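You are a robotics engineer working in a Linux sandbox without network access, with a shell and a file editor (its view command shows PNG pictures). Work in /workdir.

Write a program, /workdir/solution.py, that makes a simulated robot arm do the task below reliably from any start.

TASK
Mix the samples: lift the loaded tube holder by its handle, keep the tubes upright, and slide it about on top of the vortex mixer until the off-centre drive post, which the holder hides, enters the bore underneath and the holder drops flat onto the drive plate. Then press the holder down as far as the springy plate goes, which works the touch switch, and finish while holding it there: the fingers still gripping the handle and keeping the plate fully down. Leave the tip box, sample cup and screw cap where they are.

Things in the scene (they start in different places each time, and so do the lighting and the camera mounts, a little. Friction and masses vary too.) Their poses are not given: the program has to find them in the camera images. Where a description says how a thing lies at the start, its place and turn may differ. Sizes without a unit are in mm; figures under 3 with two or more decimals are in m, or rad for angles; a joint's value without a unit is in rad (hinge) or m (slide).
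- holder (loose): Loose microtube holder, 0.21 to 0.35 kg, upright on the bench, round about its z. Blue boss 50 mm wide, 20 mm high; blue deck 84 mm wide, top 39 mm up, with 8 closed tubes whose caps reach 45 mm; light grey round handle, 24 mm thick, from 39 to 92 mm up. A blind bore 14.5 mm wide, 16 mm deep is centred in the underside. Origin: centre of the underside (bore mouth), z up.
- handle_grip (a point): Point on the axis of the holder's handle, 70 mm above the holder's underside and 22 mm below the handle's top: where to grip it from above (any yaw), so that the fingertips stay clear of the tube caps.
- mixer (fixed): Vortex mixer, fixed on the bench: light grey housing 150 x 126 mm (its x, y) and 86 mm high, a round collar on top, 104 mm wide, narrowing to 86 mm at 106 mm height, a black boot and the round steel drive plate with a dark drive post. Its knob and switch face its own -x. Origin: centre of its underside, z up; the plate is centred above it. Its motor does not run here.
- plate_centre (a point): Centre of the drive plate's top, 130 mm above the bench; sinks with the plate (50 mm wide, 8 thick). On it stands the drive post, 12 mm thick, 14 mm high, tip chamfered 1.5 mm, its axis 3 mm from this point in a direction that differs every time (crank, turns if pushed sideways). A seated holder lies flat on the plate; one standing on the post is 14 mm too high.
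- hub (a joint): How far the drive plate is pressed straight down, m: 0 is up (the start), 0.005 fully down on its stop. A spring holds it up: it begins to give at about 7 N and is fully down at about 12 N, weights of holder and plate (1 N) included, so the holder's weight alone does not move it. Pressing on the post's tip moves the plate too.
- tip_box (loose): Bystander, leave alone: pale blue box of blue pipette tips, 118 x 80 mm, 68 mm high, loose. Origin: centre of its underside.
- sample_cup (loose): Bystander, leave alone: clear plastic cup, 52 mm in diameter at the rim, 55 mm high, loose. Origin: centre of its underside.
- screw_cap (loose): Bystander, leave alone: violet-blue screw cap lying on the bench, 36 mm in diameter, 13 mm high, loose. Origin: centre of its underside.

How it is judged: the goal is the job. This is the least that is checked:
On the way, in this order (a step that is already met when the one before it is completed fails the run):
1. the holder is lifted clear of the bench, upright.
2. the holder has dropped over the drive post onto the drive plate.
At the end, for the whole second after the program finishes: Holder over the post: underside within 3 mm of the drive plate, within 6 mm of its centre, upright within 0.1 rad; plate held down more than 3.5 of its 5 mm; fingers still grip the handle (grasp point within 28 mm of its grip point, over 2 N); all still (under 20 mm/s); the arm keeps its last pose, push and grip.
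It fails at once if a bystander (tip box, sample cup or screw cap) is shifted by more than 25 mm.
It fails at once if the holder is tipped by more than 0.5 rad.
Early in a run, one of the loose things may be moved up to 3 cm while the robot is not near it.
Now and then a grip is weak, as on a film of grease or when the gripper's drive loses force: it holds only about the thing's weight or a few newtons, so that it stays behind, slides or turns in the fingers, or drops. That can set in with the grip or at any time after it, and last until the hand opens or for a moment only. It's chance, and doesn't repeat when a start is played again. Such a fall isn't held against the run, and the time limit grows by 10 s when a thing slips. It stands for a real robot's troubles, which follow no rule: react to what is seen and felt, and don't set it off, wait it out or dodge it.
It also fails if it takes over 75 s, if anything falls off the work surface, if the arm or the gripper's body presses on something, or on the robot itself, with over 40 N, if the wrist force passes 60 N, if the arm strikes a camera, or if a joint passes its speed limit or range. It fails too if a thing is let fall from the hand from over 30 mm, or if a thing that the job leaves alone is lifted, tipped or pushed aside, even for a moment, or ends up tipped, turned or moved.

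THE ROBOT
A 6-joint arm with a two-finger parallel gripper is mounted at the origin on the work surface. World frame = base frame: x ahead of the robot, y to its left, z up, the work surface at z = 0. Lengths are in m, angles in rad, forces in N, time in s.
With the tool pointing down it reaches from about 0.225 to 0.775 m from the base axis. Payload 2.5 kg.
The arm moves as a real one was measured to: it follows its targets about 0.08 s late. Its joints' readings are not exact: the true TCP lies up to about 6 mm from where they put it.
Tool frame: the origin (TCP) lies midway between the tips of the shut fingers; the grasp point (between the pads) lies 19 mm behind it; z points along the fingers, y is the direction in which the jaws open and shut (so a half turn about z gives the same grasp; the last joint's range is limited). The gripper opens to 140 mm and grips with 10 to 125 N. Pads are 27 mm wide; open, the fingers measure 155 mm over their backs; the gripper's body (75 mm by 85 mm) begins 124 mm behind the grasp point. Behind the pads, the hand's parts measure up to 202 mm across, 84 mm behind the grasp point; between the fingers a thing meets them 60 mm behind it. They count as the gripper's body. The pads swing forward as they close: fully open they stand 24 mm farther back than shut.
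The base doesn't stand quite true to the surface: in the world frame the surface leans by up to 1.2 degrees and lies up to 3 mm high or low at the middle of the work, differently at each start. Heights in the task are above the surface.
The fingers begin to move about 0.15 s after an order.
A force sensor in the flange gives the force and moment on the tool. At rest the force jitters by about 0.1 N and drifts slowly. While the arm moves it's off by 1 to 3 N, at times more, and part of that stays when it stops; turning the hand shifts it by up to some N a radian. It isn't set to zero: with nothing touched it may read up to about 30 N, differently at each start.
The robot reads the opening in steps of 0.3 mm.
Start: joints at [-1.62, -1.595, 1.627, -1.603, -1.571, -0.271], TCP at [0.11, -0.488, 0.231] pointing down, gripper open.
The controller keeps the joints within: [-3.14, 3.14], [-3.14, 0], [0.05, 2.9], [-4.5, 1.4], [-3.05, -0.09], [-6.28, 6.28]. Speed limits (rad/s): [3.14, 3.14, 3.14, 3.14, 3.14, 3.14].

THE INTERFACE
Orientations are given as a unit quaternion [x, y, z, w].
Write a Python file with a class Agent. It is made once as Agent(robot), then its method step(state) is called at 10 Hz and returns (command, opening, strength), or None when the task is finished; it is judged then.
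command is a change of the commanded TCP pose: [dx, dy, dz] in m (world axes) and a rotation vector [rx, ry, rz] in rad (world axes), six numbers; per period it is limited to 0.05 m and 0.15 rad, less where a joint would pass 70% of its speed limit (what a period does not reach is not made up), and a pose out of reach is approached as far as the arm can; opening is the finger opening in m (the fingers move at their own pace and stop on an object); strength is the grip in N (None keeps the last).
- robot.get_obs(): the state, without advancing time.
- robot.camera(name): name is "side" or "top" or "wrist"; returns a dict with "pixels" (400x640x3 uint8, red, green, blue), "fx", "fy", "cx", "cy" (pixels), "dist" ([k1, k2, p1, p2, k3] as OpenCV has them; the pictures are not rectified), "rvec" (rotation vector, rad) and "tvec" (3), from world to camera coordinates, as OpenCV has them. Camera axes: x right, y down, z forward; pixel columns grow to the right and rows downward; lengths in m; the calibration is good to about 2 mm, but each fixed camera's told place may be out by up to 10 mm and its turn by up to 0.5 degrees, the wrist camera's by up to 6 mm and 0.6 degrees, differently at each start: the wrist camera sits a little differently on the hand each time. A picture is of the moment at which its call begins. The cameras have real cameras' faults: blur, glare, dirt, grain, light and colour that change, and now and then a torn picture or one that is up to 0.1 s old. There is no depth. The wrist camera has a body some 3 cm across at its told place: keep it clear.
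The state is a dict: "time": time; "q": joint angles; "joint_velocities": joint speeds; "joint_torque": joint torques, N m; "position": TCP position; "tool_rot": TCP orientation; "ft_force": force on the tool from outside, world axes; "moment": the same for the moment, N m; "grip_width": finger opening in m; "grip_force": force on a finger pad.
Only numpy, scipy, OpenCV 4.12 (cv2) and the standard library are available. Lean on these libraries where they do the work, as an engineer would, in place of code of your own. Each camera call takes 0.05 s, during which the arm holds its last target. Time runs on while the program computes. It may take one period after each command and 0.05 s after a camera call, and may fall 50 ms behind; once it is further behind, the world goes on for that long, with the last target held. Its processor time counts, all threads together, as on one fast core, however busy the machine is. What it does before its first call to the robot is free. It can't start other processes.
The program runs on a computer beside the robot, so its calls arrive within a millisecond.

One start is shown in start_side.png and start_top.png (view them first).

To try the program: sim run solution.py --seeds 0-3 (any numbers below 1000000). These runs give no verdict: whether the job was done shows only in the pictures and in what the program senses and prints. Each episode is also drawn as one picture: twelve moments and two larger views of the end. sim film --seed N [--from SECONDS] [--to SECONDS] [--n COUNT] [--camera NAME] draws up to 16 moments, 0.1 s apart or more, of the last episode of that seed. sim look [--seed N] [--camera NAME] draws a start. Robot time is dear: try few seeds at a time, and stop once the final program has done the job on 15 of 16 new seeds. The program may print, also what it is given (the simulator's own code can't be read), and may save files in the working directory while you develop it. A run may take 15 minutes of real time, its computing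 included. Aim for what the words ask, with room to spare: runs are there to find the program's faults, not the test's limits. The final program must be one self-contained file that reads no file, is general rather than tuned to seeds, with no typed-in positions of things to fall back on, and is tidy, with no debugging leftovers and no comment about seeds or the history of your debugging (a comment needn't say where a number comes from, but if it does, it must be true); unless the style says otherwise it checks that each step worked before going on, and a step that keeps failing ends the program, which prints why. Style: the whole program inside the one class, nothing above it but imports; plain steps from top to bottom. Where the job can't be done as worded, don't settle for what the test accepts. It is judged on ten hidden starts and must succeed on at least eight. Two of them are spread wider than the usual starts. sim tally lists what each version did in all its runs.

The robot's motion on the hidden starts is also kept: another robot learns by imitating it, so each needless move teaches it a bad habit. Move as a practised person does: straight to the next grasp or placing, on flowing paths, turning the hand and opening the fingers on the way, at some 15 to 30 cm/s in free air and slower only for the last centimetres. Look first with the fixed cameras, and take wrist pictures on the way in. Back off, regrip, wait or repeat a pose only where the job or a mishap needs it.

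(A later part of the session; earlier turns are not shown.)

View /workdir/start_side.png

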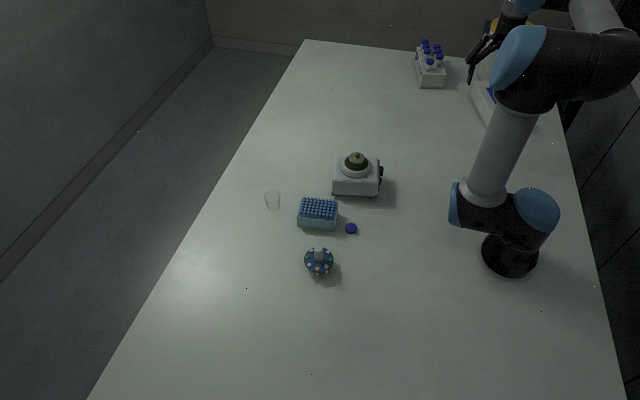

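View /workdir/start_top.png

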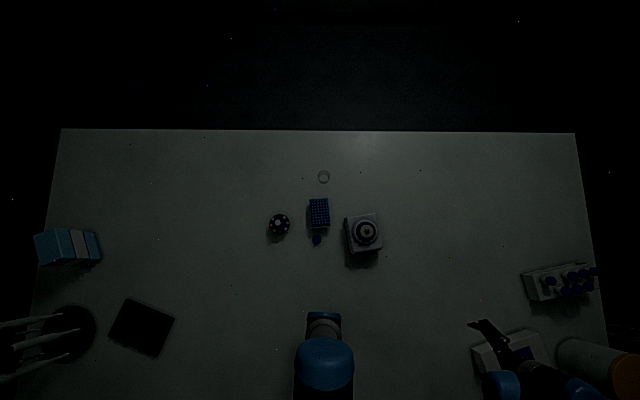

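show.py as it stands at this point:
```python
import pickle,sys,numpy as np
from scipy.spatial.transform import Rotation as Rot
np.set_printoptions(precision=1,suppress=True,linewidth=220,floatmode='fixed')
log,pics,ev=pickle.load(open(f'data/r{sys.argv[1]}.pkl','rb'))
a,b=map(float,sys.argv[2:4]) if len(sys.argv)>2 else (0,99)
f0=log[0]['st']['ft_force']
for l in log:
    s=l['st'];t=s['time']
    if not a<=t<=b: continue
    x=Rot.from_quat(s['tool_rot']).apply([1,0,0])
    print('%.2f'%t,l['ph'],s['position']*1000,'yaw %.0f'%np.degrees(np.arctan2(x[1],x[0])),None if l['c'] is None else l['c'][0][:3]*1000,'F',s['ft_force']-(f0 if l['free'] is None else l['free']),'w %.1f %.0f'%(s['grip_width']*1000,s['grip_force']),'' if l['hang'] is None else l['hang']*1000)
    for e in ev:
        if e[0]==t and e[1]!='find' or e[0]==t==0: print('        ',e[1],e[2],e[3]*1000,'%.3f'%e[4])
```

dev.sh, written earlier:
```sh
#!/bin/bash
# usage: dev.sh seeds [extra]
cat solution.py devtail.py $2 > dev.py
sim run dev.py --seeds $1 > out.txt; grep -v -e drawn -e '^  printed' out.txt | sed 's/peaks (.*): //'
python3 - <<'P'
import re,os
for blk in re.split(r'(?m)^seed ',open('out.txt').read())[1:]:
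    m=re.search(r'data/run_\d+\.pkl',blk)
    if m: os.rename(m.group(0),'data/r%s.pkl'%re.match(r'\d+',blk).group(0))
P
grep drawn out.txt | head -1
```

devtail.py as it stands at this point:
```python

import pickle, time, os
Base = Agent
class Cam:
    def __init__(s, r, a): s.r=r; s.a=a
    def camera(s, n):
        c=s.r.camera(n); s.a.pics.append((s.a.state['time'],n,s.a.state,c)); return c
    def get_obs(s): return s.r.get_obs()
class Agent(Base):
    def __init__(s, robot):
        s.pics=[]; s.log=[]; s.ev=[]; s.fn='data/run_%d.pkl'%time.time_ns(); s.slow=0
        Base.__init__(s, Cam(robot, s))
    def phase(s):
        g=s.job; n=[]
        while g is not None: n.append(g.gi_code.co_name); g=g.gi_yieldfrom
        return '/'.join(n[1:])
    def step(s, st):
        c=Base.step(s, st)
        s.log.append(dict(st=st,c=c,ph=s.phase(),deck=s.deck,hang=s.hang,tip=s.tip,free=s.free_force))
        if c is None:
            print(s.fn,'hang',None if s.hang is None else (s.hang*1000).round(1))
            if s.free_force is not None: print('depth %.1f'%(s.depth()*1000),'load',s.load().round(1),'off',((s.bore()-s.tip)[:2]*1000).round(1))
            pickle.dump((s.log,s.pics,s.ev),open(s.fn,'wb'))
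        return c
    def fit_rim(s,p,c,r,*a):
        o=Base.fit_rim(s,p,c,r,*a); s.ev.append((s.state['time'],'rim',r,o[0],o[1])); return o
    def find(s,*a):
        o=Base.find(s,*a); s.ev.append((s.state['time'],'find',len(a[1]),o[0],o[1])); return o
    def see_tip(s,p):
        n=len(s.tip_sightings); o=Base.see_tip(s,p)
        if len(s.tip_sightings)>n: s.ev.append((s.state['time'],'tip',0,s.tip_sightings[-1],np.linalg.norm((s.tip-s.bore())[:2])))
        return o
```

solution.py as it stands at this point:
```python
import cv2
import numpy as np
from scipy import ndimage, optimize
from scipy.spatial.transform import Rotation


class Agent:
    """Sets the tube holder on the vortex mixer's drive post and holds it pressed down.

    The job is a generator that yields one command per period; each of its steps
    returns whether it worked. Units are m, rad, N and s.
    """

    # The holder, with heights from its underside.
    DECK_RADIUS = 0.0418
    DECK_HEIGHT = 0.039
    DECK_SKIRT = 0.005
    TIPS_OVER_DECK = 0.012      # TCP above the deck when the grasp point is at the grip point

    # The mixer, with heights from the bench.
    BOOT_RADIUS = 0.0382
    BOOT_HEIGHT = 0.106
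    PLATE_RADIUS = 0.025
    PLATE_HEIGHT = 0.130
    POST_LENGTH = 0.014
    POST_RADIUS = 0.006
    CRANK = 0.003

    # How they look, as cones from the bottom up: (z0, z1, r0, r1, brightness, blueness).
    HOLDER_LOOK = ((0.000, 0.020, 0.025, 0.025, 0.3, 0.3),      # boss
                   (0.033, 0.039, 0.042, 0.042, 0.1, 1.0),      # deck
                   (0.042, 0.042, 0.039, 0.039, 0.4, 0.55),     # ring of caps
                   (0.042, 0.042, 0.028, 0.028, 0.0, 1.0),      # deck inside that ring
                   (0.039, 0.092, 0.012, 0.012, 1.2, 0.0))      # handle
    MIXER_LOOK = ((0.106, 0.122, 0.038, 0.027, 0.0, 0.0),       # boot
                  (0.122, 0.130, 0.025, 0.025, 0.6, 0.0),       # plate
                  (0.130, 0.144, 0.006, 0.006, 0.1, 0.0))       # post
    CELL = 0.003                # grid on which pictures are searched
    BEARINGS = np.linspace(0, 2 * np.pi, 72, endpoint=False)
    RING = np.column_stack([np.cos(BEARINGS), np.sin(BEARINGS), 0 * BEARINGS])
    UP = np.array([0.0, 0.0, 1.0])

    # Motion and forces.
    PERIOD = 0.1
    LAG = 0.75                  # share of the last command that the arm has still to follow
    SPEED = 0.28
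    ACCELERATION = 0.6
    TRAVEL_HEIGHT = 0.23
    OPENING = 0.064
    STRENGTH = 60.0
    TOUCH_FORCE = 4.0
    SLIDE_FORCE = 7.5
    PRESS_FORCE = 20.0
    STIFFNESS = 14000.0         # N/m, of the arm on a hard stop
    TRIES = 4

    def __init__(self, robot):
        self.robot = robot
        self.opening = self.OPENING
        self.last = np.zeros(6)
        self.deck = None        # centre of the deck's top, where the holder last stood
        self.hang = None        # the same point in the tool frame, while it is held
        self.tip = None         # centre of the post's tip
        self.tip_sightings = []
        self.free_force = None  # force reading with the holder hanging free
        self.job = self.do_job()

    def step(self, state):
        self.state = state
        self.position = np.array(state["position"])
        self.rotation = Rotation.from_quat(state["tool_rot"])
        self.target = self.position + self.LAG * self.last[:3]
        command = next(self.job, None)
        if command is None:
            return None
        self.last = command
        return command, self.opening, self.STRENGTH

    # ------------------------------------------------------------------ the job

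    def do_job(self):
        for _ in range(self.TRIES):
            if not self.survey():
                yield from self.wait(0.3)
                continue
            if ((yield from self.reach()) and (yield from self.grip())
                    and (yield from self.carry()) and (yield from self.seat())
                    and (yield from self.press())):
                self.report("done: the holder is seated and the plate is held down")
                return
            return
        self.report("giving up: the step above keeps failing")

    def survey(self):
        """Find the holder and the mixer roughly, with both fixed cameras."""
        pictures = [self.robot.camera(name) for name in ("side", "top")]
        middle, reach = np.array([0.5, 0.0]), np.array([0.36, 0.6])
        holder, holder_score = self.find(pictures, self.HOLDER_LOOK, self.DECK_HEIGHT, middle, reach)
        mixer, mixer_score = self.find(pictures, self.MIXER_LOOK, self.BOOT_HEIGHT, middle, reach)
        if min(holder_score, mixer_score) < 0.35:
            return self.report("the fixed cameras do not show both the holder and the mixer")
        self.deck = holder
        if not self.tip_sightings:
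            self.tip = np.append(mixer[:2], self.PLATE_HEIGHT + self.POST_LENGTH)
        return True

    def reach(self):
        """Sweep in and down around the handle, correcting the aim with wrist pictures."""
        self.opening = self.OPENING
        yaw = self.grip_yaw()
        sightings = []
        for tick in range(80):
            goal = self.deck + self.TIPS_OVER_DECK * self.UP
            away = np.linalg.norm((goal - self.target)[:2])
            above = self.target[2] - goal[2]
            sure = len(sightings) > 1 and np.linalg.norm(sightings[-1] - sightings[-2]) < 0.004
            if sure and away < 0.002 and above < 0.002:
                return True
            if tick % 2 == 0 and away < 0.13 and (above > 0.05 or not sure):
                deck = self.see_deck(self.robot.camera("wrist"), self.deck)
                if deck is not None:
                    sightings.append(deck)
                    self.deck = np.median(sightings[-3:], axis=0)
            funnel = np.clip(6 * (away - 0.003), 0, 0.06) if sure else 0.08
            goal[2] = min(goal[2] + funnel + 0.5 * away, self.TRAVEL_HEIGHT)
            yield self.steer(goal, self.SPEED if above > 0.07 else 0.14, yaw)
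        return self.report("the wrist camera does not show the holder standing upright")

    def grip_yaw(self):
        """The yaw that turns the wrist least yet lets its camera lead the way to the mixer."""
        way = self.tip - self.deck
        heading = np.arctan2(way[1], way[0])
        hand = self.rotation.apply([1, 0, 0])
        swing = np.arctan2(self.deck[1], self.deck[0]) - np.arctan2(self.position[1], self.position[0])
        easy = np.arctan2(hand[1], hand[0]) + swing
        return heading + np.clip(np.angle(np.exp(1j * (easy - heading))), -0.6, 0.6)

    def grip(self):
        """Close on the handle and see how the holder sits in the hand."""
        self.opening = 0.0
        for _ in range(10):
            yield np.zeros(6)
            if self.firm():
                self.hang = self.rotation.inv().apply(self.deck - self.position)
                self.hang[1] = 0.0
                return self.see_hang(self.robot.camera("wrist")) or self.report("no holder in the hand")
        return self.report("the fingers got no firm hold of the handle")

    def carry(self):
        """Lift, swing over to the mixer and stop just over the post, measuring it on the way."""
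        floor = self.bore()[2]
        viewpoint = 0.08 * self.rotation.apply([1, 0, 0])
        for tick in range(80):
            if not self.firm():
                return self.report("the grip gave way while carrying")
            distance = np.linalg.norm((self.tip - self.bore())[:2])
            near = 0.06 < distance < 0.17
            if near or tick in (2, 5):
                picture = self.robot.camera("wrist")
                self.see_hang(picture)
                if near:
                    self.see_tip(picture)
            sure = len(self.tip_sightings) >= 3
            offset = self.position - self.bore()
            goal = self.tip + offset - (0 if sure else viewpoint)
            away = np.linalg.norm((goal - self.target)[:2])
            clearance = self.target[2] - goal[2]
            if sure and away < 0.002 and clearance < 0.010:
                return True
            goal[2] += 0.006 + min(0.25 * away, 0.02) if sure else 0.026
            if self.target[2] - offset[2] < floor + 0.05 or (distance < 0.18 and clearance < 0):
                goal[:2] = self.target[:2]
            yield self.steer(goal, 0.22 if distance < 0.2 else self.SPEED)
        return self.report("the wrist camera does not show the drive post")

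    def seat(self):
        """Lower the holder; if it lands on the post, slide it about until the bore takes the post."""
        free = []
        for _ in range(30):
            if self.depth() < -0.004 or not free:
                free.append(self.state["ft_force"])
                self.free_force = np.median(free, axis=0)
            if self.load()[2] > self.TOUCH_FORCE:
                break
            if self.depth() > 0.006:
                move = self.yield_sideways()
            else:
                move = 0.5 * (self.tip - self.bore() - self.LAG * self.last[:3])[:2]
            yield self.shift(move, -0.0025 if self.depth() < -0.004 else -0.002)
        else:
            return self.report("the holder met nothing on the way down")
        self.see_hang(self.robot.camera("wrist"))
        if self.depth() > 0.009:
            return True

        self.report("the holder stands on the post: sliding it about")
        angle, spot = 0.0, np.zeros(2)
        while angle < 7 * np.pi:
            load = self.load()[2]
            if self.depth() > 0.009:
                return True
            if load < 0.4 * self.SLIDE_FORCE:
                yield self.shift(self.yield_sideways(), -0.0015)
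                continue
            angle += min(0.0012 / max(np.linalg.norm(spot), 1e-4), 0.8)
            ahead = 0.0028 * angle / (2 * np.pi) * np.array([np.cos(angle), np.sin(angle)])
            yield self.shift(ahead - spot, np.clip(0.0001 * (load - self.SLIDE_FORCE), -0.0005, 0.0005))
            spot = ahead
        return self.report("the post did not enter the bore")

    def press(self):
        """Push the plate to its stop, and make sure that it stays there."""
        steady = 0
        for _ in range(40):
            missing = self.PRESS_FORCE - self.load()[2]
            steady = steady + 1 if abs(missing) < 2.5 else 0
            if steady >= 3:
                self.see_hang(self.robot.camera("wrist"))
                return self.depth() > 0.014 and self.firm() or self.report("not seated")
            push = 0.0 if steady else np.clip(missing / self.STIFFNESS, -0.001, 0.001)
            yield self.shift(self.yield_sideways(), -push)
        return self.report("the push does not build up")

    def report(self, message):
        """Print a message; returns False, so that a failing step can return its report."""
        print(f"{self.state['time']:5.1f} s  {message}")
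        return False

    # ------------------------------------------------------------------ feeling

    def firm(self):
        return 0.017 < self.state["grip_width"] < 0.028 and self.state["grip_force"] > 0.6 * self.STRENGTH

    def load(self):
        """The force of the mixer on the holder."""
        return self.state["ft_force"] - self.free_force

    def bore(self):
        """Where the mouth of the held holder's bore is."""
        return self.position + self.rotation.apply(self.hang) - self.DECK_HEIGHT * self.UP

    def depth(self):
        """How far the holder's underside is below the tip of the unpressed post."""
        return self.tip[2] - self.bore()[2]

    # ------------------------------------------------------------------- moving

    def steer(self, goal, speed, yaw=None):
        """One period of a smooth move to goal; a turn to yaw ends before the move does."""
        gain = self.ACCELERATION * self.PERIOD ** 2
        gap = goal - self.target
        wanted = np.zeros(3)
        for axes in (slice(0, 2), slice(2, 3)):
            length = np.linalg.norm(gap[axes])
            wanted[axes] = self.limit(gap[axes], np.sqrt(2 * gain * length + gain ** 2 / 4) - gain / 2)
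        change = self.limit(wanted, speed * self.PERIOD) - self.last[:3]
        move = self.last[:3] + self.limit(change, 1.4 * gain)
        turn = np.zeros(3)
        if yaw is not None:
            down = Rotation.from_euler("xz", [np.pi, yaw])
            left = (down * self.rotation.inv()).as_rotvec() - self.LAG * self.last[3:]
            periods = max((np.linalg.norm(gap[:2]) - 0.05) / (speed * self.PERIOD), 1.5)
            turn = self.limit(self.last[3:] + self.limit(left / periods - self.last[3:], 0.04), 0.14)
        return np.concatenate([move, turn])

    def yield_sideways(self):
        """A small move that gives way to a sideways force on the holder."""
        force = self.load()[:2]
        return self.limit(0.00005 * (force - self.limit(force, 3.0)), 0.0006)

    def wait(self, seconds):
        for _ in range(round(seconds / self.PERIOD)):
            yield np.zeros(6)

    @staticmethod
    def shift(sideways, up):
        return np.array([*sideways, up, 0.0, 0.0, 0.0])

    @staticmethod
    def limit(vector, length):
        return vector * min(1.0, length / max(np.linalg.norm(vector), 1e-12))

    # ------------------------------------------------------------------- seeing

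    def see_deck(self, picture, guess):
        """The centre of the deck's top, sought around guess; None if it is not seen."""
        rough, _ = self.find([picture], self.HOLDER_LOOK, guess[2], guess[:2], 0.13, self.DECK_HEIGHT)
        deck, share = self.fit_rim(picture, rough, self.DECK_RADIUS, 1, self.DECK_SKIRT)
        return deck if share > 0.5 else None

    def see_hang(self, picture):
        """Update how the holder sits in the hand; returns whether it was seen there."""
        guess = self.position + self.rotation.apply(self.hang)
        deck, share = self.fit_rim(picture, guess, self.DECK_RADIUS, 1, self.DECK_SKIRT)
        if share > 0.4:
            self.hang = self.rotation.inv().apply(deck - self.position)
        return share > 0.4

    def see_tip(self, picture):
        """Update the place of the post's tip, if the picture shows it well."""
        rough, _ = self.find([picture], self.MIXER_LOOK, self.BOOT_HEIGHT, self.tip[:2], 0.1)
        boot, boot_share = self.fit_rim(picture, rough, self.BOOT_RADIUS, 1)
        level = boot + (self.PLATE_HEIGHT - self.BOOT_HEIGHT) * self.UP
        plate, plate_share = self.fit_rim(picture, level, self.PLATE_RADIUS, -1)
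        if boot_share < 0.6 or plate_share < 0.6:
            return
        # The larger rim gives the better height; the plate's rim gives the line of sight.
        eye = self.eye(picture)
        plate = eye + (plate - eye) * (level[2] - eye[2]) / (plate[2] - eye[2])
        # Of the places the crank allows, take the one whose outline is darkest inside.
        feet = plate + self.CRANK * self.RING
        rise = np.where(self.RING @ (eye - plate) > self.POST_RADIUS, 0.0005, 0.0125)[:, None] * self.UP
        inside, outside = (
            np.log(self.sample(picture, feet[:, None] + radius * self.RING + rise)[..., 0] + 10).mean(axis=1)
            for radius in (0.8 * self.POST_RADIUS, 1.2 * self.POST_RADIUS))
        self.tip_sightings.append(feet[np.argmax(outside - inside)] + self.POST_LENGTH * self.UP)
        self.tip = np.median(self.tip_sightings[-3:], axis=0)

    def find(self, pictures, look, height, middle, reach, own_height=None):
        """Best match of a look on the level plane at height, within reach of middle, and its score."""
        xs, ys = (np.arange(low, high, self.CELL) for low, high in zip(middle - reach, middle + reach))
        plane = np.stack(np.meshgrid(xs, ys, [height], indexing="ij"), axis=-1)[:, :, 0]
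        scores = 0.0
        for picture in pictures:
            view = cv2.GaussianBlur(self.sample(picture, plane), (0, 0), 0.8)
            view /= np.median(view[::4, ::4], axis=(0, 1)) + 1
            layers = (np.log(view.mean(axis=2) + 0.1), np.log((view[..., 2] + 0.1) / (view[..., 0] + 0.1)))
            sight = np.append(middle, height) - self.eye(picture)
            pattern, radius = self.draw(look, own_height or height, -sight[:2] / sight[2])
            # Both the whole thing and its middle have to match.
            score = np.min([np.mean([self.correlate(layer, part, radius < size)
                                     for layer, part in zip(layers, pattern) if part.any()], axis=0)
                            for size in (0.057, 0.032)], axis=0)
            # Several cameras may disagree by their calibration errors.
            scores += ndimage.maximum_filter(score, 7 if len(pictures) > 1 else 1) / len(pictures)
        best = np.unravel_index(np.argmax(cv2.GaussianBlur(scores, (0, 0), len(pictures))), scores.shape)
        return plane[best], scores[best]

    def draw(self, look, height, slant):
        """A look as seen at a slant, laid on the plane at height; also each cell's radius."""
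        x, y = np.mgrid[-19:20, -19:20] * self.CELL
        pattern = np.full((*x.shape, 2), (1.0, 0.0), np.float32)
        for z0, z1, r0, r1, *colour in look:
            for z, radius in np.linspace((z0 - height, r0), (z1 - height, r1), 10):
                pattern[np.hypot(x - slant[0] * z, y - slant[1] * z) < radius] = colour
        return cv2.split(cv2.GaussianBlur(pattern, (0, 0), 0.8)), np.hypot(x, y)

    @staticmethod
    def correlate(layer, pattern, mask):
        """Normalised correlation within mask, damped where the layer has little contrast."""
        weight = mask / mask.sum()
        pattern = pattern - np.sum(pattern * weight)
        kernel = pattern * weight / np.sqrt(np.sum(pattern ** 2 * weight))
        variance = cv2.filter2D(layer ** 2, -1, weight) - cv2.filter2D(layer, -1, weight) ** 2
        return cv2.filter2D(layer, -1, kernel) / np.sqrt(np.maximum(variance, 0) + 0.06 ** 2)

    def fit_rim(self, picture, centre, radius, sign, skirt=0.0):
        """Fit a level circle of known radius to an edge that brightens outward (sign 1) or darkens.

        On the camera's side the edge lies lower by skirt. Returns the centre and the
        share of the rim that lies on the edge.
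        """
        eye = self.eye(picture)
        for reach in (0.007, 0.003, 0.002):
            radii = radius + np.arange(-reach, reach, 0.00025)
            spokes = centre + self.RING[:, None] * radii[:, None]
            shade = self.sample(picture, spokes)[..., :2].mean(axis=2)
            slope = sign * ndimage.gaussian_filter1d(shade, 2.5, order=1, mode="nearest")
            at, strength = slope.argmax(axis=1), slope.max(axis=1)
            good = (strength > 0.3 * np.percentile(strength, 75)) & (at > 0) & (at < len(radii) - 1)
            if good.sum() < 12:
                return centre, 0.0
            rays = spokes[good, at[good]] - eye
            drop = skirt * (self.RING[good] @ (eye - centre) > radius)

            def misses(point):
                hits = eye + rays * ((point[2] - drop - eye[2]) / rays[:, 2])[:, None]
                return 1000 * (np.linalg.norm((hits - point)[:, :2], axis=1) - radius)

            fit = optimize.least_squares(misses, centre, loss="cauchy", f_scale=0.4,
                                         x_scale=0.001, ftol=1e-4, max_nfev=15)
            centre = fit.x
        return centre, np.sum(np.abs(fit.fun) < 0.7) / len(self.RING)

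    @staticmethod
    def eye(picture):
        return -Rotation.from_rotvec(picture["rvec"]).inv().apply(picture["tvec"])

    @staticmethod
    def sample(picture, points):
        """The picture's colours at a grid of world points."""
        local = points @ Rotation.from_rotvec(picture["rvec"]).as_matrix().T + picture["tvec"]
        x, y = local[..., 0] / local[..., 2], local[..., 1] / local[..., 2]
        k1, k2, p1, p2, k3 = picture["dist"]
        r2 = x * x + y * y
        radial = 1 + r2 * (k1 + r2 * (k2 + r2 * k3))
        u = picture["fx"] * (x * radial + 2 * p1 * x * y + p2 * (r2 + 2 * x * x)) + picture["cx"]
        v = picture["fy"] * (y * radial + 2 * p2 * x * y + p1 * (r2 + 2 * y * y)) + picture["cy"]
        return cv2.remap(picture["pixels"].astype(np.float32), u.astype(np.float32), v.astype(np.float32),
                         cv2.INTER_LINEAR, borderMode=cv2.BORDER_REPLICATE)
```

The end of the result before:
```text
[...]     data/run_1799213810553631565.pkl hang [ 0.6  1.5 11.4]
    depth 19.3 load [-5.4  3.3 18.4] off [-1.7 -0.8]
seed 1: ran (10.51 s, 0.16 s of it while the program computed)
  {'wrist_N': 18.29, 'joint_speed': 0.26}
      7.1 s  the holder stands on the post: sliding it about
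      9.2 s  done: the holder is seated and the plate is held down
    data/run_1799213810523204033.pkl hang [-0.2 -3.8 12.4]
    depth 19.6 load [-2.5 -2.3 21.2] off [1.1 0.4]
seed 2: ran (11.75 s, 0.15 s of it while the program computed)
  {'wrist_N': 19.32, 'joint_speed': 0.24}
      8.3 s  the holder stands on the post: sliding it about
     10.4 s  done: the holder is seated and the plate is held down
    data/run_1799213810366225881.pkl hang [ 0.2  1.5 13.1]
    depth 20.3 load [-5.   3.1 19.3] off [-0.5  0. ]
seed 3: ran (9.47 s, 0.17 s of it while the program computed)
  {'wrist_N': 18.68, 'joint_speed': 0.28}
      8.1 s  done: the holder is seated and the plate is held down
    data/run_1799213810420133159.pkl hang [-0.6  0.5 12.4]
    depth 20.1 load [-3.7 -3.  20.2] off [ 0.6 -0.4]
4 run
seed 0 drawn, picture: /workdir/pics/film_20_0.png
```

```bash
cd /workdir; python3 show.py 0; for k in 1 2 3; do python3 show.py $k 5 9| grep -e tip -e seat; done
```

View /workdir/pics/film_20_0.png

```text
0.00 reach [ 110.0 -487.7  231.2] yaw -77 [ 3.9  7.5 -0.1] F [0.0 0.0 0.0] w 140.1 0 
         find 5 [551.0 366.0  39.0] 0.561
         find 3 [ 557.0 -219.0  106.0] 0.880
0.36 reach [ 111.2 -485.4  231.0] yaw -77 [ 7.7 14.9 -0.2] F [-1.0  0.2  0.1] w 140.1 0 
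0.46 reach [ 116.0 -476.1  230.9] yaw -76 [11.6 22.4 -0.2] F [-1.5 -1.3 -0.4] w 130.1 0 
0.56 reach [ 124.7 -459.3  230.8] yaw -76 [12.8 24.9 -0.2] F [-1.6  0.3 -1.7] w 105.1 0 
0.66 reach [ 136.6 -436.7  230.7] yaw -75 [12.8 24.9 -0.2] F [-1.3  0.2 -0.2] w 80.1 0 
0.76 reach [ 149.4 -412.0  230.6] yaw -74 [12.8 24.9 -0.1] F [-3.2 -1.9  0.7] w 64.2 0 
0.86 reach [ 162.3 -387.1  230.5] yaw -74 [12.8 24.9 -0.1] F [ 0.1 -2.3 -0.4] w 63.9 0 
0.96 reach [ 175.1 -362.2  230.4] yaw -73 [12.8 24.9 -0.1] F [-1.8 -0.8 -0.9] w 63.9 0 
1.06 reach [ 188.0 -337.4  230.3] yaw -72 [12.8 24.9 -0.1] F [-1.1  0.8 -0.0] w 63.9 0 
1.16 reach [ 200.8 -312.5  230.2] yaw -72 [12.8 24.9 -0.0] F [-0.5  0.0  0.1] w 63.9 0 
1.26 reach [ 213.7 -287.7  230.1] yaw -71 [12.8 24.9 -0.0] F [-1.3  0.1 -0.1] w 63.9 0 
1.36 reach [ 226.6 -262.8  230.0] yaw -71 [12.8 24.9 -0.0] F [-1.2  2.4 -1.5] w 63.9 0 
1.46 reach [ 239.4 -237.9  230.0] yaw -70 [12.8 24.9  0.0] F [-0.7 -0.6 -1.2] w 63.9 0 
1.56 reach [ 252.3 -213.1  230.0] yaw -69 [12.8 24.9 -0.0] F [-2.4  0.7  0.0] w 63.9 0 
1.66 reach [ 265.1 -188.2  230.0] yaw -69 [12.8 24.9 -0.0] F [-1.0  0.3  0.2] w 63.9 0 
1.76 reach [ 277.9 -163.3  230.0] yaw -68 [12.8 24.9  0.0] F [-1.6  0.7 -1.6] w 63.9 0 
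1.86 reach [ 290.8 -138.5  230.0] yaw -67 [12.8 24.9  0.0] F [-0.2 -1.2 -0.6] w 63.9 0 
1.96 reach [ 303.6 -113.6  230.0] yaw -67 [12.8 24.9  0.0] F [-0.3 -1.2 -0.5] w 63.9 0 
2.06 reach [316.4 -88.8 230.0] yaw -66 [12.8 24.9 -0.0] F [-1.5 -0.2 -0.4] w 63.9 0 
2.16 reach [329.2 -63.9 230.0] yaw -65 [12.8 24.9 -0.0] F [-2.1  0.1 -1.1] w 63.9 0 
2.26 reach [342.0 -39.0 230.0] yaw -65 [12.8 24.9 -0.0] F [-1.2  0.5  0.7] w 63.9 0 
2.36 reach [354.9 -14.2 230.0] yaw -64 [12.8 24.9 -0.0] F [-2.7  0.4 -0.9] w 63.9 0 
2.46 reach [367.7  10.7 230.0] yaw -63 [12.8 24.9 -0.0] F [-2.0  0.0 -1.1] w 63.9 0 
2.56 reach [380.5  35.6 230.0] yaw -63 [12.8 24.9 -0.0] F [-1.8 -0.1  0.4] w 63.9 0 
2.66 reach [393.3  60.5 230.0] yaw -62 [12.8 24.9 -0.0] F [-2.0 -0.0 -0.3] w 63.9 0 
2.76 reach [406.1  85.3 230.0] yaw -61 [12.8 24.9 -0.0] F [-0.3  1.6 -1.8] w 63.9 0 
2.86 reach [419.0 110.2 230.0] yaw -61 [12.8 24.9 -0.0] F [-2.3 -0.6  0.1] w 63.9 0 
2.96 reach [431.8 135.1 230.0] yaw -60 [12.8 24.9 -0.0] F [-2.6 -0.2  0.4] w 63.9 0 
3.06 reach [444.7 160.0 230.0] yaw -59 [12.8 24.9 -0.0] F [-1.3  0.1  0.9] w 63.9 0 
3.16 reach [457.5 184.9 230.0] yaw -59 [12.7 24.6 -4.4] F [-2.7 -0.3 -1.2] w 63.9 0 
3.26 reach [470.4 209.7 228.7] yaw -58 [12.3 23.9 -7.7] F [-1.4  0.4  0.4] w 63.9 0 
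3.36 reach [483.0 234.2 223.6] yaw -57 [12.0 23.3 -9.9] F [-2.9 -1.8 -0.5] w 63.9 0 
3.46 reach [495.2 258.0 215.4] yaw -57 [ 11.7  22.6 -11.8] F [-2.4  0.7  0.7] w 63.9 0 
         rim 0.0418 [550.8 353.2  40.2] 0.514
3.61 reach [507.8 282.6 204.3] yaw -56 [ 12.5  19.6 -15.6] F [-3.4 -1.2 -1.6] w 63.9 0 
3.71 reach [519.2 302.9 192.3] yaw -56 [ 10.4  16.7 -15.4] F [-2.6 -1.3  0.5] w 63.9 0 
         rim 0.0418 [550.7 351.1  41.9] 0.708
3.86 reach [531.5 322.9 175.8] yaw -55 [  7.3  10.6 -19.4] F [-2.9 -1.2  1.1] w 63.9 0 
3.96 reach [540.5 336.8 160.2] yaw -55 [  4.2   6.4 -22.6] F [-2.7  1.3  0.2] w 63.9 0 
         rim 0.0418 [550.7 349.6  43.8] 0.806
4.11 reach [547.5 347.2 138.8] yaw -55 [  1.2   1.5 -16.5] F [-1.7 -0.7  2.8] w 63.9 0 
4.21 reach [550.2 351.7 119.3] yaw -55 [ -0.3  -1.0 -14.0] F [-0.9  0.3 -0.5] w 63.9 0 
         rim 0.0418 [550.3 348.8  44.4] 0.875
4.36 reach [551.4 352.7 102.3] yaw -55 [ -0.4  -1.8 -13.9] F [-2.6  0.1  0.1] w 63.9 0 
4.46 reach [551.0 351.6  89.2] yaw -55 [ -0.1  -0.6 -13.8] F [-1.4  0.6 -0.2] w 63.9 0 
4.56 reach [550.7 350.1  75.3] yaw -55 [ 0.0 -0.1 -7.9] F [-1.8  1.3 -1.2] w 63.9 0 
4.66 grip [550.4 349.5  63.2] yaw -55 [0.0 0.0 0.0] F [-2.3 -0.4 -1.0] w 63.9 0 
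4.76 grip [550.3 349.4  57.3] yaw -55 [0.0 0.0 0.0] F [-2.4 -0.4 -1.5] w 63.9 0 
4.86 grip [550.5 349.4  56.9] yaw -55 [0.0 0.0 0.0] F [-2.6 -0.2 -0.7] w 54.2 0 
4.96 grip [550.6 349.5  57.0] yaw -55 [0.0 0.0 0.0] F [-2.7  0.2 -0.6] w 29.2 0 
5.06 carry [550.8 349.5  57.3] yaw -55 [0.0 0.0 8.4] F [-3.1 -0.1  1.8] w 22.0 59 [ 0.4  1.5 11.6]
         rim 0.0418 [549.7 348.4  45.7] 0.792
5.21 carry [550.2 349.3  59.2] yaw -55 [ 0.0  0.0 16.8] F [-2.9 -0.7 -5.1] w 21.7 58 [ 0.4  1.5 11.6]
5.31 carry [550.1 349.3  69.4] yaw -55 [ 0.0  0.0 25.2] F [-1.6 -0.8 -6.4] w 21.7 58 [ 0.5  1.6 11.9]
         rim 0.0418 [549.0 348.0  57.5] 0.778
5.46 carry [550.0 349.3  89.1] yaw -55 [-0.6 -7.4 21.2] F [-3.8 -0.1 -6.6] w 21.7 58 [ 0.5  1.6 11.9]
5.56 carry [550.3 347.2 111.9] yaw -55 [ -1.1 -14.7  17.1] F [-2.3  1.2 -1.9] w 21.7 59 [ 0.5  1.6 11.9]
5.66 carry [549.8 338.1 132.4] yaw -55 [ -1.7 -21.7  12.6] F [-1.5  1.5 -2.5] w 21.7 59 [ 0.3  1.5 12.3]
         rim 0.0418 [548.7 337.0 120.1] 0.764
5.81 carry [548.2 320.8 149.2] yaw -55 [ -2.0 -26.4   9.1] F [-2.0  2.7 -4.6] w 21.7 59 [ 0.3  1.5 12.3]
5.91 carry [546.7 298.9 160.1] yaw -55 [ -2.0 -26.5   8.7] F [-1.5  0.4 -2.4] w 21.7 59 [ 0.3  1.5 12.3]
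6.01 carry [544.8 272.7 169.4] yaw -55 [ -2.0 -26.7   8.2] F [-2.1  1.5 -2.7] w 21.7 59 [ 0.3  1.5 12.3]
6.11 carry [542.8 246.1 178.0] yaw -55 [ -2.1 -26.9   7.6] F [-2.2  0.8 -2.8] w 21.7 59 [ 0.3  1.5 12.3]
6.21 carry [540.8 219.4 186.1] yaw -55 [ -2.1 -27.0   7.0] F [-3.5 -0.6 -2.9] w 21.7 59 [ 0.3  1.5 12.3]
6.31 carry [538.7 192.4 193.5] yaw -55 [ -2.1 -27.2   6.3] F [-3.9 -0.5 -3.4] w 21.7 59 [ 0.3  1.5 12.3]
6.41 carry [536.6 165.4 200.4] yaw -55 [ -2.1 -27.4   5.4] F [-2.8  0.3 -3.5] w 21.7 59 [ 0.3  1.5 12.3]
6.51 carry [534.5 138.1 206.4] yaw -55 [ -2.1 -27.6   4.5] F [-4.8 -0.1 -3.9] w 21.7 59 [ 0.3  1.5 12.3]
6.61 carry [532.4 110.7 211.6] yaw -55 [ -2.1 -27.7   3.4] F [-3.2  0.4 -3.7] w 21.7 59 [ 0.3  1.5 12.3]
6.71 carry [530.3  83.1 215.8] yaw -55 [ -2.1 -27.9   1.7] F [-0.7  0.6 -1.9] w 21.7 59 [ 0.3  1.5 12.3]
6.81 carry [528.2  55.4 218.7] yaw -55 [ -2.1 -27.9   0.8] F [-1.9 -0.6 -3.4] w 21.7 59 [ 0.3  1.5 12.3]
6.91 carry [526.1  27.6 220.3] yaw -55 [ -2.2 -27.9   0.3] F [-3.6  1.4 -2.3] w 21.7 59 [ 0.3  1.5 12.3]
7.01 carry [523.9  -0.3 220.9] yaw -55 [ -2.1 -27.9   0.1] F [-2.5 -0.0 -2.7] w 21.7 59 [ 0.3  1.5 12.3]
7.11 carry [521.8 -28.2 221.1] yaw -55 [ -1.7 -21.9   0.0] F [-2.8  1.4 -2.5] w 21.7 59 [ 0.3  1.5 12.3]
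7.21 carry [519.7 -54.3 221.2] yaw -55 [ -1.0 -22.0  -0.2] F [-2.9  0.1 -3.2] w 21.7 59 [ 0.3  1.6 12.9]
         rim 0.0418 [518.5 -55.5 208.3] 0.708
         rim 0.0382 [ 562.4 -221.1  105.1] 0.833
         rim 0.025 [ 562.0 -220.3  130.5] 0.931
         tip 0 [ 559.5 -219.1  143.1] 0.169
7.36 carry [518.0 -77.8 221.2] yaw -55 [ -1.0 -22.0   0.6] F [-2.1  2.6 -2.6] w 21.7 59 [ 0.3  1.6 13.0]
         rim 0.0418 [516.8 -79.0 208.2] 0.694
         rim 0.0382 [ 562.2 -219.8  106.3] 1.000
         rim 0.025 [ 561.6 -219.7  130.4] 0.986
         tip 0 [ 559.2 -218.0  144.3] 0.146
7.51 carry [517.0 -99.7 221.2] yaw -55 [  7.3 -20.4   0.2] F [-2.7  3.3 -3.8] w 21.7 59 [ 0.4  1.5 12.6]
         rim 0.0418 [ 515.9 -100.9  208.6] 0.667
         rim 0.0382 [ 561.6 -219.6  106.5] 0.986
         rim 0.025 [ 561.1 -219.5  131.0] 0.958
         tip 0 [ 558.6 -217.9  144.5] 0.125
7.66 carry [ 518.6 -121.1  221.8] yaw -55 [  8.9 -20.1   0.1] F [-3.8  2.0 -3.4] w 21.7 59 [ 0.3  1.6 12.6]
         rim 0.0418 [ 517.5 -122.3  209.2] 0.708
         rim 0.0382 [ 561.3 -219.2  107.1] 1.000
         rim 0.025 [ 560.9 -219.2  131.3] 0.944
         tip 0 [ 558.2 -217.9  145.1] 0.104
7.81 carry [ 526.3 -141.5  222.0] yaw -55 [  8.8 -20.0  -2.8] F [-2.5  2.7 -3.7] w 21.7 59 [ 0.3  1.7 12.7]
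         rim 0.0418 [ 525.1 -142.7  209.3] 0.667
         rim 0.0382 [ 560.8 -219.3  106.6] 1.000
         rim 0.025 [ 560.4 -219.3  130.8] 0.972
         tip 0 [ 557.8 -217.8  144.6] 0.082
7.96 carry [ 535.2 -161.6  221.1] yaw -55 [  7.8 -18.5  -6.2] F [-3.9  2.3 -2.8] w 21.7 59 [ 0.5  1.5 12.3]
         rim 0.0418 [ 534.2 -162.8  208.9] 0.569
         rim 0.0382 [ 560.1 -219.3  106.0] 0.833
         rim 0.025 [ 559.9 -219.4  130.4] 1.000
         tip 0 [ 557.3 -217.9  144.0] 0.060
8.11 carry [ 543.8 -181.1  217.3] yaw -55 [  5.5 -12.9  -4.9] F [-3.2  1.9 -1.7] w 21.7 59 [ 0.5  1.5 12.3]
8.21 carry [ 550.3 -196.9  211.9] yaw -55 [ 3.5 -8.1 -3.5] F [-4.2  0.6 -2.3] w 21.7 59 [ 0.5  1.5 12.3]
8.31 carry [ 555.2 -208.7  207.0] yaw -55 [ 1.0 -1.8 -2.0] F [-3.0 -0.4 -3.2] w 21.7 59 [ 0.5  1.5 12.3]
8.41 seat [ 558.0 -215.2  203.9] yaw -55 [ 0.0 -0.0 -2.5] F [0.0 0.0 0.0] w 21.7 59 [ 0.5  1.5 12.3]
8.51 seat [ 559.0 -216.9  201.6] yaw -55 [-0.1  0.1 -2.5] F [ 0.3  0.7 -0.0] w 21.7 59 [ 0.5  1.5 12.3]
8.61 seat [ 559.0 -216.9  199.2] yaw -55 [-0.1  0.1 -2.0] F [-0.2 -1.0 -0.5] w 21.7 59 [ 0.5  1.5 12.3]
8.71 seat [ 559.0 -216.8  196.9] yaw -55 [-0.0  0.0 -2.0] F [-0.1 -0.7  0.6] w 21.7 59 [ 0.5  1.5 12.3]
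8.81 seat [ 558.9 -216.7  195.0] yaw -55 [-0.0  0.0 -2.0] F [ 0.1 -0.2 -0.1] w 21.7 59 [ 0.5  1.5 12.3]
8.91 seat [ 558.7 -216.8  193.1] yaw -55 [ 0.2  0.3 -0.1] F [-4.0 -0.2  6.8] w 22.0 59 [ 0.7  1.6 11.3]
         rim 0.0418 [ 557.8 -218.2  181.8] 0.597
9.06 seat [ 558.6 -216.8  191.8] yaw -55 [-0.3  0.5 -0.0] F [-5.2 -0.6  7.4] w 22.0 59 [ 0.7  1.6 11.3]
9.16 seat [ 558.7 -216.6  191.8] yaw -55 [-0.8  0.0 -0.0] F [-4.9 -1.3  7.5] w 22.0 59 [ 0.7  1.6 11.3]
9.26 seat [ 558.4 -216.4  191.9] yaw -55 [-0.6 -0.8  0.0] F [-3.5 -1.9  7.8] w 22.0 59 [ 0.7  1.6 11.3]
9.36 seat [ 558.0 -216.5  192.0] yaw -55 [ 0.3 -1.3 -0.0] F [-0.8  0.1  7.0] w 22.0 59 [ 0.7  1.6 11.3]
9.46 seat [ 557.5 -217.0  191.7] yaw -55 [ 0.0  0.0 -1.5] F [-1.3  0.1  0.2] w 21.7 59 [ 0.7  1.6 11.3]
9.56 seat [ 557.5 -217.7  190.8] yaw -55 [ 0.0  0.0 -1.5] F [-2.0  1.4  1.0] w 21.7 59 [ 0.7  1.6 11.3]
9.66 seat [ 557.4 -217.7  189.3] yaw -55 [ 0.0  0.0 -1.5] F [-2.3  0.7  1.3] w 21.7 59 [ 0.7  1.6 11.3]
9.76 seat [ 557.4 -217.7  187.8] yaw -55 [ 0.0  0.0 -1.5] F [-2.2  1.2  1.1] w 21.7 59 [ 0.7  1.6 11.3]
9.86 seat [ 557.4 -217.7  186.3] yaw -55 [-0.0  0.0 -1.5] F [-2.8  1.8  1.5] w 21.7 59 [ 0.7  1.6 11.3]
9.96 press [ 557.4 -217.7  184.8] yaw -55 [-0.0  0.0 -1.0] F [-3.0  1.2  1.6] w 21.7 59 [ 0.7  1.6 11.3]
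10.06 press [ 557.3 -217.6  183.5] yaw -55 [-0.0  0.0 -1.0] F [-2.6  2.7  1.4] w 21.7 59 [ 0.7  1.6 11.3]
10.16 press [ 557.3 -217.6  182.4] yaw -55 [-0.0  0.0 -1.0] F [-2.4  2.8  1.4] w 21.7 59 [ 0.7  1.6 11.3]
10.26 press [ 557.3 -217.6  181.5] yaw -55 [-0.0  0.0 -1.0] F [-3.0  1.9  1.1] w 21.7 59 [ 0.7  1.6 11.3]
10.36 press [ 557.3 -217.7  180.8] yaw -55 [-0.1  0.0 -0.9] F [-4.4  2.3  7.3] w 22.0 59 [ 0.7  1.6 11.3]
10.46 press [ 557.4 -217.6  179.9] yaw -55 [-0.1  0.1 -0.9] F [-4.3  3.4  7.4] w 22.0 59 [ 0.7  1.6 11.3]
10.56 press [ 557.3 -217.6  179.1] yaw -55 [-0.1  0.1 -0.8] F [-4.5  3.4  8.5] w 22.0 59 [ 0.7  1.6 11.3]
10.66 press [ 557.3 -217.5  178.4] yaw -55 [-0.1  0.0 -0.8] F [-3.5  2.5  9.3] w 22.0 59 [ 0.7  1.6 11.3]
10.76 press [ 557.2 -217.5  177.6] yaw -55 [-0.1  0.1 -0.7] F [-4.5  2.7 10.3] w 22.0 59 [ 0.7  1.6 11.3]
10.86 press [ 557.2 -217.5  177.0] yaw -55 [-0.1  0.1 -0.7] F [-4.2  3.1 10.8] w 22.0 59 [ 0.7  1.6 11.3]
10.96 press [ 557.2 -217.5  176.3] yaw -55 [-0.1  0.1 -0.7] F [-3.7  3.2 10.4] w 22.0 60 [ 0.7  1.6 11.3]
11.06 press [ 557.2 -217.4  175.9] yaw -55 [-0.1  0.1 -0.3] F [-4.9  3.4 15.8] w 22.0 60 [ 0.7  1.6 11.3]
11.16 press [ 557.2 -217.4  175.8] yaw -55 [-0.2  0.1 -0.0] F [-6.6  4.2 19.3] w 22.0 60 [ 0.7  1.6 11.3]
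11.26 press [ 557.1 -217.4  175.8] yaw -55 [-0.2  0.1 -0.0] F [-6.2  3.5 19.6] w 22.0 60 [ 0.7  1.6 11.3]
11.36  [ 557.0 -217.3  175.7] yaw -55 None F [-5.4  3.3 18.4] w 22.0 60 [ 0.6  1.5 11.4]
         rim 0.0418 [ 556.2 -218.7  164.3] 0.597
         tip 0 [499.5 191.6 145.6] 0.148
         tip 0 [500.3 191.0 145.9] 0.126
         tip 0 [500.8 191.2 145.6] 0.108
         tip 0 [501.6 191.4 145.8] 0.091
         tip 0 [502.3 191.3 146.2] 0.072
6.61 seat [503.9 186.1 206.8] yaw 71 [ 0.0 -0.0 -2.5] F [0.0 0.0 0.0] w 21.7 59 [-0.4 -3.7 12.3]
6.71 seat [505.1 190.5 204.0] yaw 71 [ 0.0 -0.0 -2.5] F [-0.4 -0.3  0.9] w 21.7 59 [-0.4 -3.7 12.3]
6.81 seat [505.3 190.8 201.4] yaw 71 [-0.1 -0.2 -2.5] F [0.7 0.2 0.0] w 21.7 59 [-0.4 -3.7 12.3]
6.91 seat [505.4 190.7 198.9] yaw 71 [-0.0 -0.1 -2.0] F [-0.0 -0.4 -0.1] w 21.7 59 [-0.4 -3.7 12.3]
7.01 seat [505.3 190.5 196.6] yaw 71 [-0.0 -0.0 -2.0] F [ 0.5 -0.6  0.6] w 21.7 59 [-0.4 -3.7 12.3]
7.11 seat [505.6 190.4 194.9] yaw 71 [ 0.2  0.3 -0.1] F [ 0.2 -0.6  6.9] w 21.7 59 [-0.2 -3.7 12.0]
7.26 seat [505.7 190.4 193.3] yaw 71 [ 0.0  0.0 -1.5] F [ 2.0 -1.8  0.3] w 21.7 59 [-0.2 -3.7 12.0]
7.36 seat [505.8 190.5 192.8] yaw 71 [ 0.0  0.0 -1.5] F [ 0.8 -2.0  1.6] w 21.7 59 [-0.2 -3.7 12.0]
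7.46 seat [505.8 190.5 191.3] yaw 71 [ 0.0  0.0 -1.5] F [ 1.3 -1.8  1.3] w 21.7 59 [-0.2 -3.7 12.0]
7.56 seat [505.8 190.5 189.8] yaw 71 [ 0.0  0.0 -1.5] F [ 1.5 -1.9  1.1] w 21.7 59 [-0.2 -3.7 12.0]
7.66 seat [505.8 190.5 188.3] yaw 71 [ 0.0  0.0 -1.5] F [ 1.8 -2.3  1.3] w 21.7 59 [-0.2 -3.7 12.0]
         tip 0 [ 516.5 -215.4  139.1] 0.155
         tip 0 [ 516.4 -214.7  139.1] 0.132
         tip 0 [ 516.3 -214.8  139.2] 0.113
         tip 0 [ 516.5 -214.6  139.7] 0.095
         tip 0 [ 516.1 -214.6  139.8] 0.074
7.85 seat [ 516.5 -209.1  201.1] yaw -73 [ 0.1 -0.1 -2.5] F [0.0 0.0 0.0] w 21.7 59 [ 0.1  1.3 12.5]
7.95 seat [ 517.4 -214.0  198.1] yaw -73 [ 0.0 -0.0 -2.5] F [0.2 0.0 0.4] w 21.7 59 [ 0.1  1.3 12.5]
8.05 seat [ 517.5 -214.5  195.6] yaw -73 [-0.0  0.2 -2.5] F [0.9 1.8 0.3] w 21.7 59 [ 0.1  1.3 12.5]
8.15 seat [ 517.6 -214.4  193.2] yaw -73 [-0.0  0.0 -2.0] F [0.6 0.6 0.3] w 21.7 59 [ 0.1  1.3 12.5]
8.25 seat [ 517.6 -214.2  190.9] yaw -73 [-0.0  0.0 -2.0] F [ 0.2  1.5 -0.2] w 21.7 59 [ 0.1  1.3 12.5]
8.35 seat [ 517.5 -214.2  188.9] yaw -73 [ 0.2  0.3 -0.3] F [-0.4  1.2  4.1] w 21.7 59 [ 0.2  1.5 13.0]
8.50 seat [ 517.4 -214.1  187.2] yaw -73 [ 0.0  0.0 -1.5] F [-0.3  0.5  0.1] w 21.7 59 [ 0.2  1.5 13.0]
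8.60 seat [ 517.5 -214.0  186.5] yaw -73 [ 0.0  0.0 -1.5] F [-1.3  0.4  0.2] w 21.7 59 [ 0.2  1.5 13.0]
8.70 seat [ 517.4 -214.0  185.1] yaw -73 [ 0.0  0.0 -1.5] F [-1.9  0.5  0.4] w 21.7 59 [ 0.2  1.5 13.0]
8.80 seat [ 517.4 -214.0  183.6] yaw -73 [ 0.0  0.0 -1.5] F [-1.4 -0.0  0.7] w 21.7 59 [ 0.2  1.5 13.0]
         tip 0 [469.8 193.5 142.7] 0.163
         tip 0 [470.7 192.4 143.1] 0.141
         tip 0 [471.1 192.5 143.0] 0.121
         tip 0 [471.8 192.5 143.2] 0.102
         tip 0 [472.3 192.4 143.4] 0.081
6.08 seat [468.6 185.9 206.0] yaw 58 [ 0.4  0.8 -2.5] F [0.0 0.0 0.0] w 21.7 59 [-0.6  0.5 12.7]
6.17 seat [471.0 191.9 202.7] yaw 58 [ 0.2  0.4 -2.5] F [-0.2  0.0  0.3] w 21.7 59 [-0.6  0.5 12.7]
6.28 seat [471.6 193.1 200.1] yaw 58 [ 0.0 -0.0 -2.5] F [-0.0 -0.1  0.0] w 21.7 59 [-0.6  0.5 12.7]
6.38 seat [471.8 193.3 197.7] yaw 58 [-0.0 -0.0 -2.0] F [-0.2  0.6 -0.5] w 21.7 59 [-0.6  0.5 12.7]
6.47 seat [471.8 193.3 195.3] yaw 58 [-0.0  0.0 -2.0] F [-0.3 -0.3  0.4] w 21.7 59 [-0.6  0.5 12.7]
6.58 seat [471.8 193.3 193.3] yaw 58 [-0.0 -0.0 -2.0] F [-0.2  0.5  0.8] w 21.7 59 [-0.6  0.5 12.7]
6.67 seat [472.0 193.1 191.6] yaw 58 [-0.1  0.1 -2.0] F [-0.2 -0.8  2.8] w 21.7 59 [-0.6  0.5 12.7]
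6.78 seat [471.9 193.0 189.4] yaw 58 [-0.0  0.1 -2.0] F [ 1.1 -2.2  1.1] w 21.7 59 [-0.6  0.5 12.7]
6.88 seat [471.9 193.0 187.4] yaw 58 [ 0.0  0.0 -2.0] F [ 0.6 -2.9  0.6] w 21.7 59 [-0.6  0.5 12.7]
6.97 seat [471.9 193.0 185.4] yaw 58 [ 0.0 -0.0 -2.0] F [ 1.0 -3.1  0.9] w 21.7 59 [-0.6  0.5 12.7]
7.08 seat [471.9 193.0 183.5] yaw 58 [ 0.0 -0.1 -2.0] F [ 1.0 -4.0  1.4] w 21.7 59 [-0.6  0.5 12.7]
7.17 seat [471.9 193.0 181.5] yaw 58 [ 0.0 -0.0 -2.0] F [ 1.0 -3.6  0.7] w 21.7 59 [-0.6  0.5 12.7]
```

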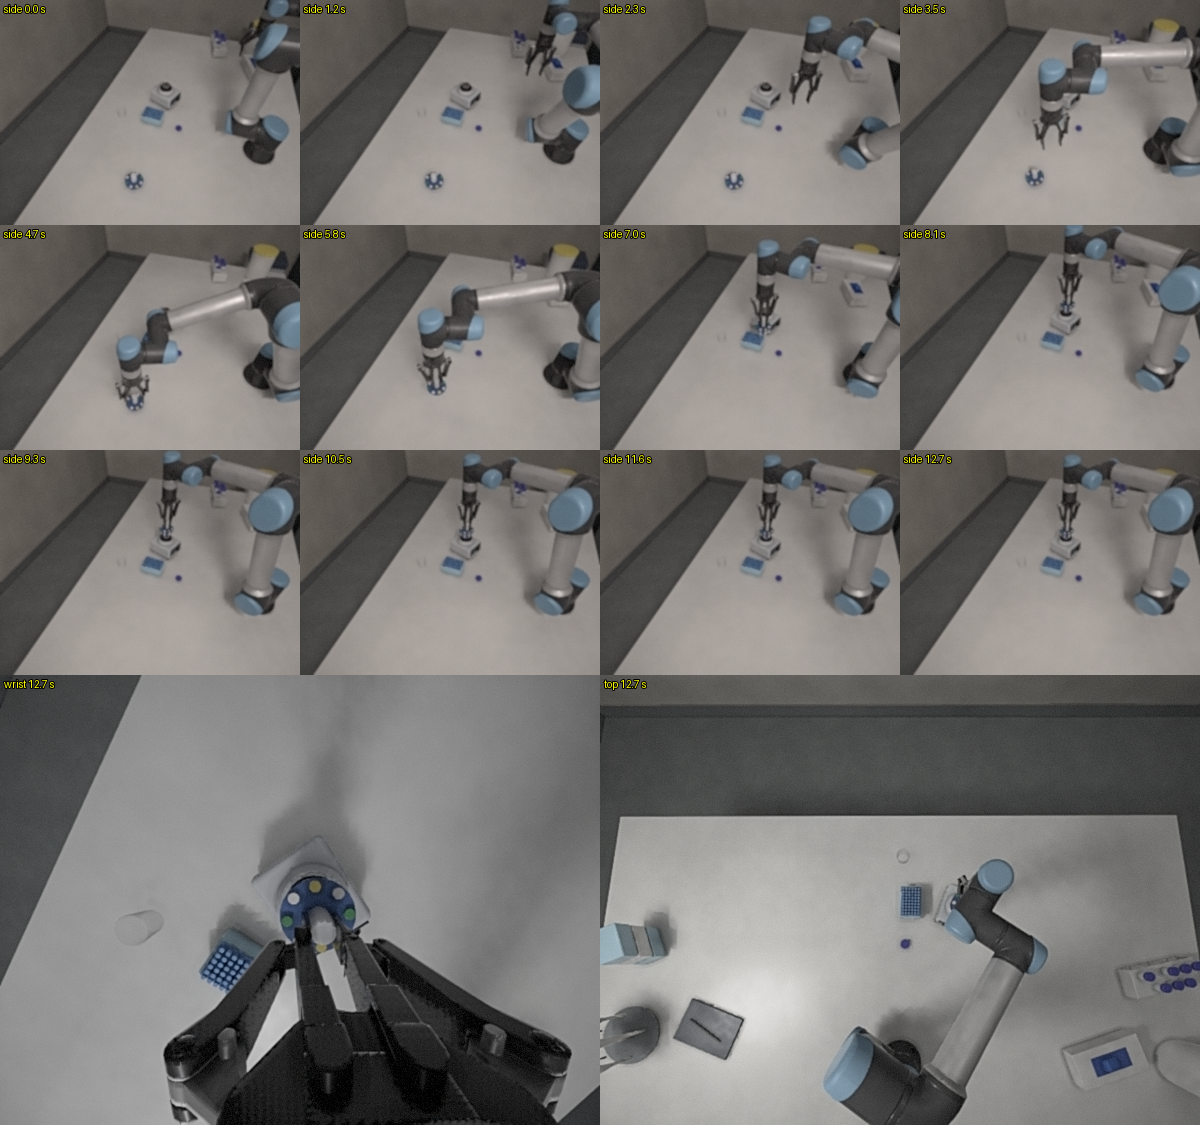

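```bash
cd /workdir; python3 - <<'E'
s=open('solution.py').read()
s=s.replace("""        self.tip_sightings.append(feet[np.argmax(outside - inside)] + self.POST_LENGTH * self.UP)
        self.tip = np.median(self.tip_sightings[-3:], axis=0)
""","""        tip = feet[np.argmax(outside - inside)] + self.POST_LENGTH * self.UP
        self.tip_sightings.append((tip, np.cross(self.UP, tip - self.bore())))
        # A camera that is turned a little shifts each sighting sideways, in proportion to the
        # way still to go: fit that turn together with the tip.
        tips, levers = np.moveaxis(self.tip_sightings[-6:], 1, 0)
        fit = optimize.least_squares(
            lambda p: np.append(1000 * (p[:3] + p[3] * levers - tips), 4 * p[3]),
            np.append(np.median(tips, axis=0), 0.0), loss="cauchy", x_scale=(0.001, 0.001, 0.001, 0.01))
        self.tip = fit.x[:3]
""")
s=s.replace("""            goal = self.tip + offset - (0 if sure else viewpoint)
""","""            goal = self.tip + offset - (0 if sure or distance > 0.11 else viewpoint)
""")
s=s.replace("""                    self.deck = np.median(sightings[-3:], axis=0)
""","""                    typical = np.median(sightings[-3:], axis=0)
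                    self.deck = deck if np.linalg.norm(deck - typical) < 0.003 else typical
""")
open('solution.py','w').write(s)
s=open('devtail.py').read()
s=s.replace("s.tip_sightings[-1],","s.tip_sightings[-1][0],")
open('devtail.py','w').write(s)
E
cat > watch.py <<'E'
    def do_job(s):
        s.bad=False
        yield from Base.do_job(s)
        if s.bad:
            for i in range(12):
                s.robot.camera('wrist'); yield np.zeros(6)
            s.robot.camera('side'); s.robot.camera('top')
    def report(s,m):
        s.bad = not m.startswith('done'); return Base.report(s,m)
E
./dev.sh 4-15 watch.py
```

```text
seed 4: ran (10.57 s, 0.17 s of it while the program computed)
  {'wrist_N': 18.07, 'joint_speed': 0.26}
      9.2 s  done: the holder is seated and the plate is held down
    data/run_1799213858863575329.pkl hang [ 0.2  0.5 11.8]
    depth 19.9 load [-3.8  2.8 20.1] off [ 0.1 -0.1]
seed 5: ran (10.26 s, 0.16 s of it while the program computed)
  {'wrist_N': 21.65, 'joint_speed': 0.31}
      8.9 s  done: the holder is seated and the plate is held down
    data/run_1799213858769225221.pkl hang [ 0.2  1.9 11.6]
    depth 19.1 load [-2.6 -2.6 18.3] off [0.4 0. ]
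seed 6: ran (10.36 s, 0.16 s of it while the program computed)
  {'wrist_N': 19.11, 'joint_speed': 0.23}
      9.0 s  done: the holder is seated and the plate is held down
    data/run_1799213858862838148.pkl hang [ 0.4  2.  10.9]
    depth 19.4 load [-2.8  2.9 20.7] off [ 0.6 -0.5]
seed 7: ran (9.54 s, 0.19 s of it while the program computed)
  {'wrist_N': 18.12, 'joint_speed': 0.24}
      8.2 s  done: the holder is seated and the plate is held down
    data/run_1799213858767924320.pkl hang [-13.6  -0.7  13.2]
    depth 19.6 load [-5.  -2.7 19.1] off [-0.  -0.1]
seed 8: ran (10.31 s, 0.16 s of it while the program computed)
  {'wrist_N': 19.01, 'joint_speed': 0.27}
      9.0 s  done: the holder is seated and the plate is held down
    data/run_1799213873315897336.pkl hang [-0.2 -0.8 12.7]
    depth 20.6 load [-3.9  2.7 20.5] off [ 0.1 -0. ]
seed 9: ran (10.21 s, 0.16 s of it while the program computed)
  {'wrist_N': 17.62, 'joint_speed': 0.24}
      8.9 s  done: the holder is seated and the plate is held down
    data/run_1799213874447520695.pkl hang [-0.8  2.8 11.6]
    depth 20.4 load [-4.2 -2.  19.2] off [-0.1  0.1]
seed 10: ran (8.0 s, 0.15 s of it while the program computed)
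  {'wrist_N': 3.75, 'joint_speed': 0.26}
      4.8 s  the fingers got no firm hold of the handle
    data/run_1799213875572288270.pkl hang None
seed 11: ran (11.65 s, 0.15 s of it while the program computed)
  {'wrist_N': 17.97, 'joint_speed': 0.35}
     10.3 s  done: the holder is seated and the plate is held down
    data/run_1799213875648806174.pkl hang [ 0.3  2.9 10.6]
    depth 20.6 load [-3.9  3.2 20.3] off [-0.1  0.1]
seed 12: ran (9.6 s, 0.15 s of it while the program computed)
  {'wrist_N': 18.42, 'joint_speed': 0.24}
      8.2 s  done: the holder is seated and the plate is held down
    data/run_1799213886995420500.pkl hang [-1.   0.1 12.5]
    depth 19.7 load [-4.1 -0.8 21.1] off [ 0.4 -0.1]
seed 13: ran (9.82 s, 0.17 s of it while the program computed)
  {'wrist_N': 17.49, 'joint_speed': 0.26}
      8.5 s  done: the holder is seated and the plate is held down
    data/run_1799213888828228961.pkl hang [-1.2  3.8 12.1]
    depth 20.0 load [-4.2 -2.3 20.4] off [0.1 0.3]
seed 14: ran (6.76 s, 0.16 s of it while the program computed)
  {'wrist_N': 4.85, 'joint_speed': 0.34}
      3.6 s  the grip gave way while carrying
    data/run_1799213889154395494.pkl hang [-0.6  1.4 12.1]
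seed 15: ran (10.17 s, 0.17 s of it while the program computed)
  {'wrist_N': 19.59, 'joint_speed': 0.23}
      8.8 s  done: the holder is seated and the plate is held down
    data/run_1799213890263237027.pkl hang [ 1.  -5.7 11. ]
    depth 17.0 load [-4.7  2.2 20.6] off [ 0.6 -0.4]
12 run
seed 4 drawn, picture: /workdir/pics/film_32_4.png
```

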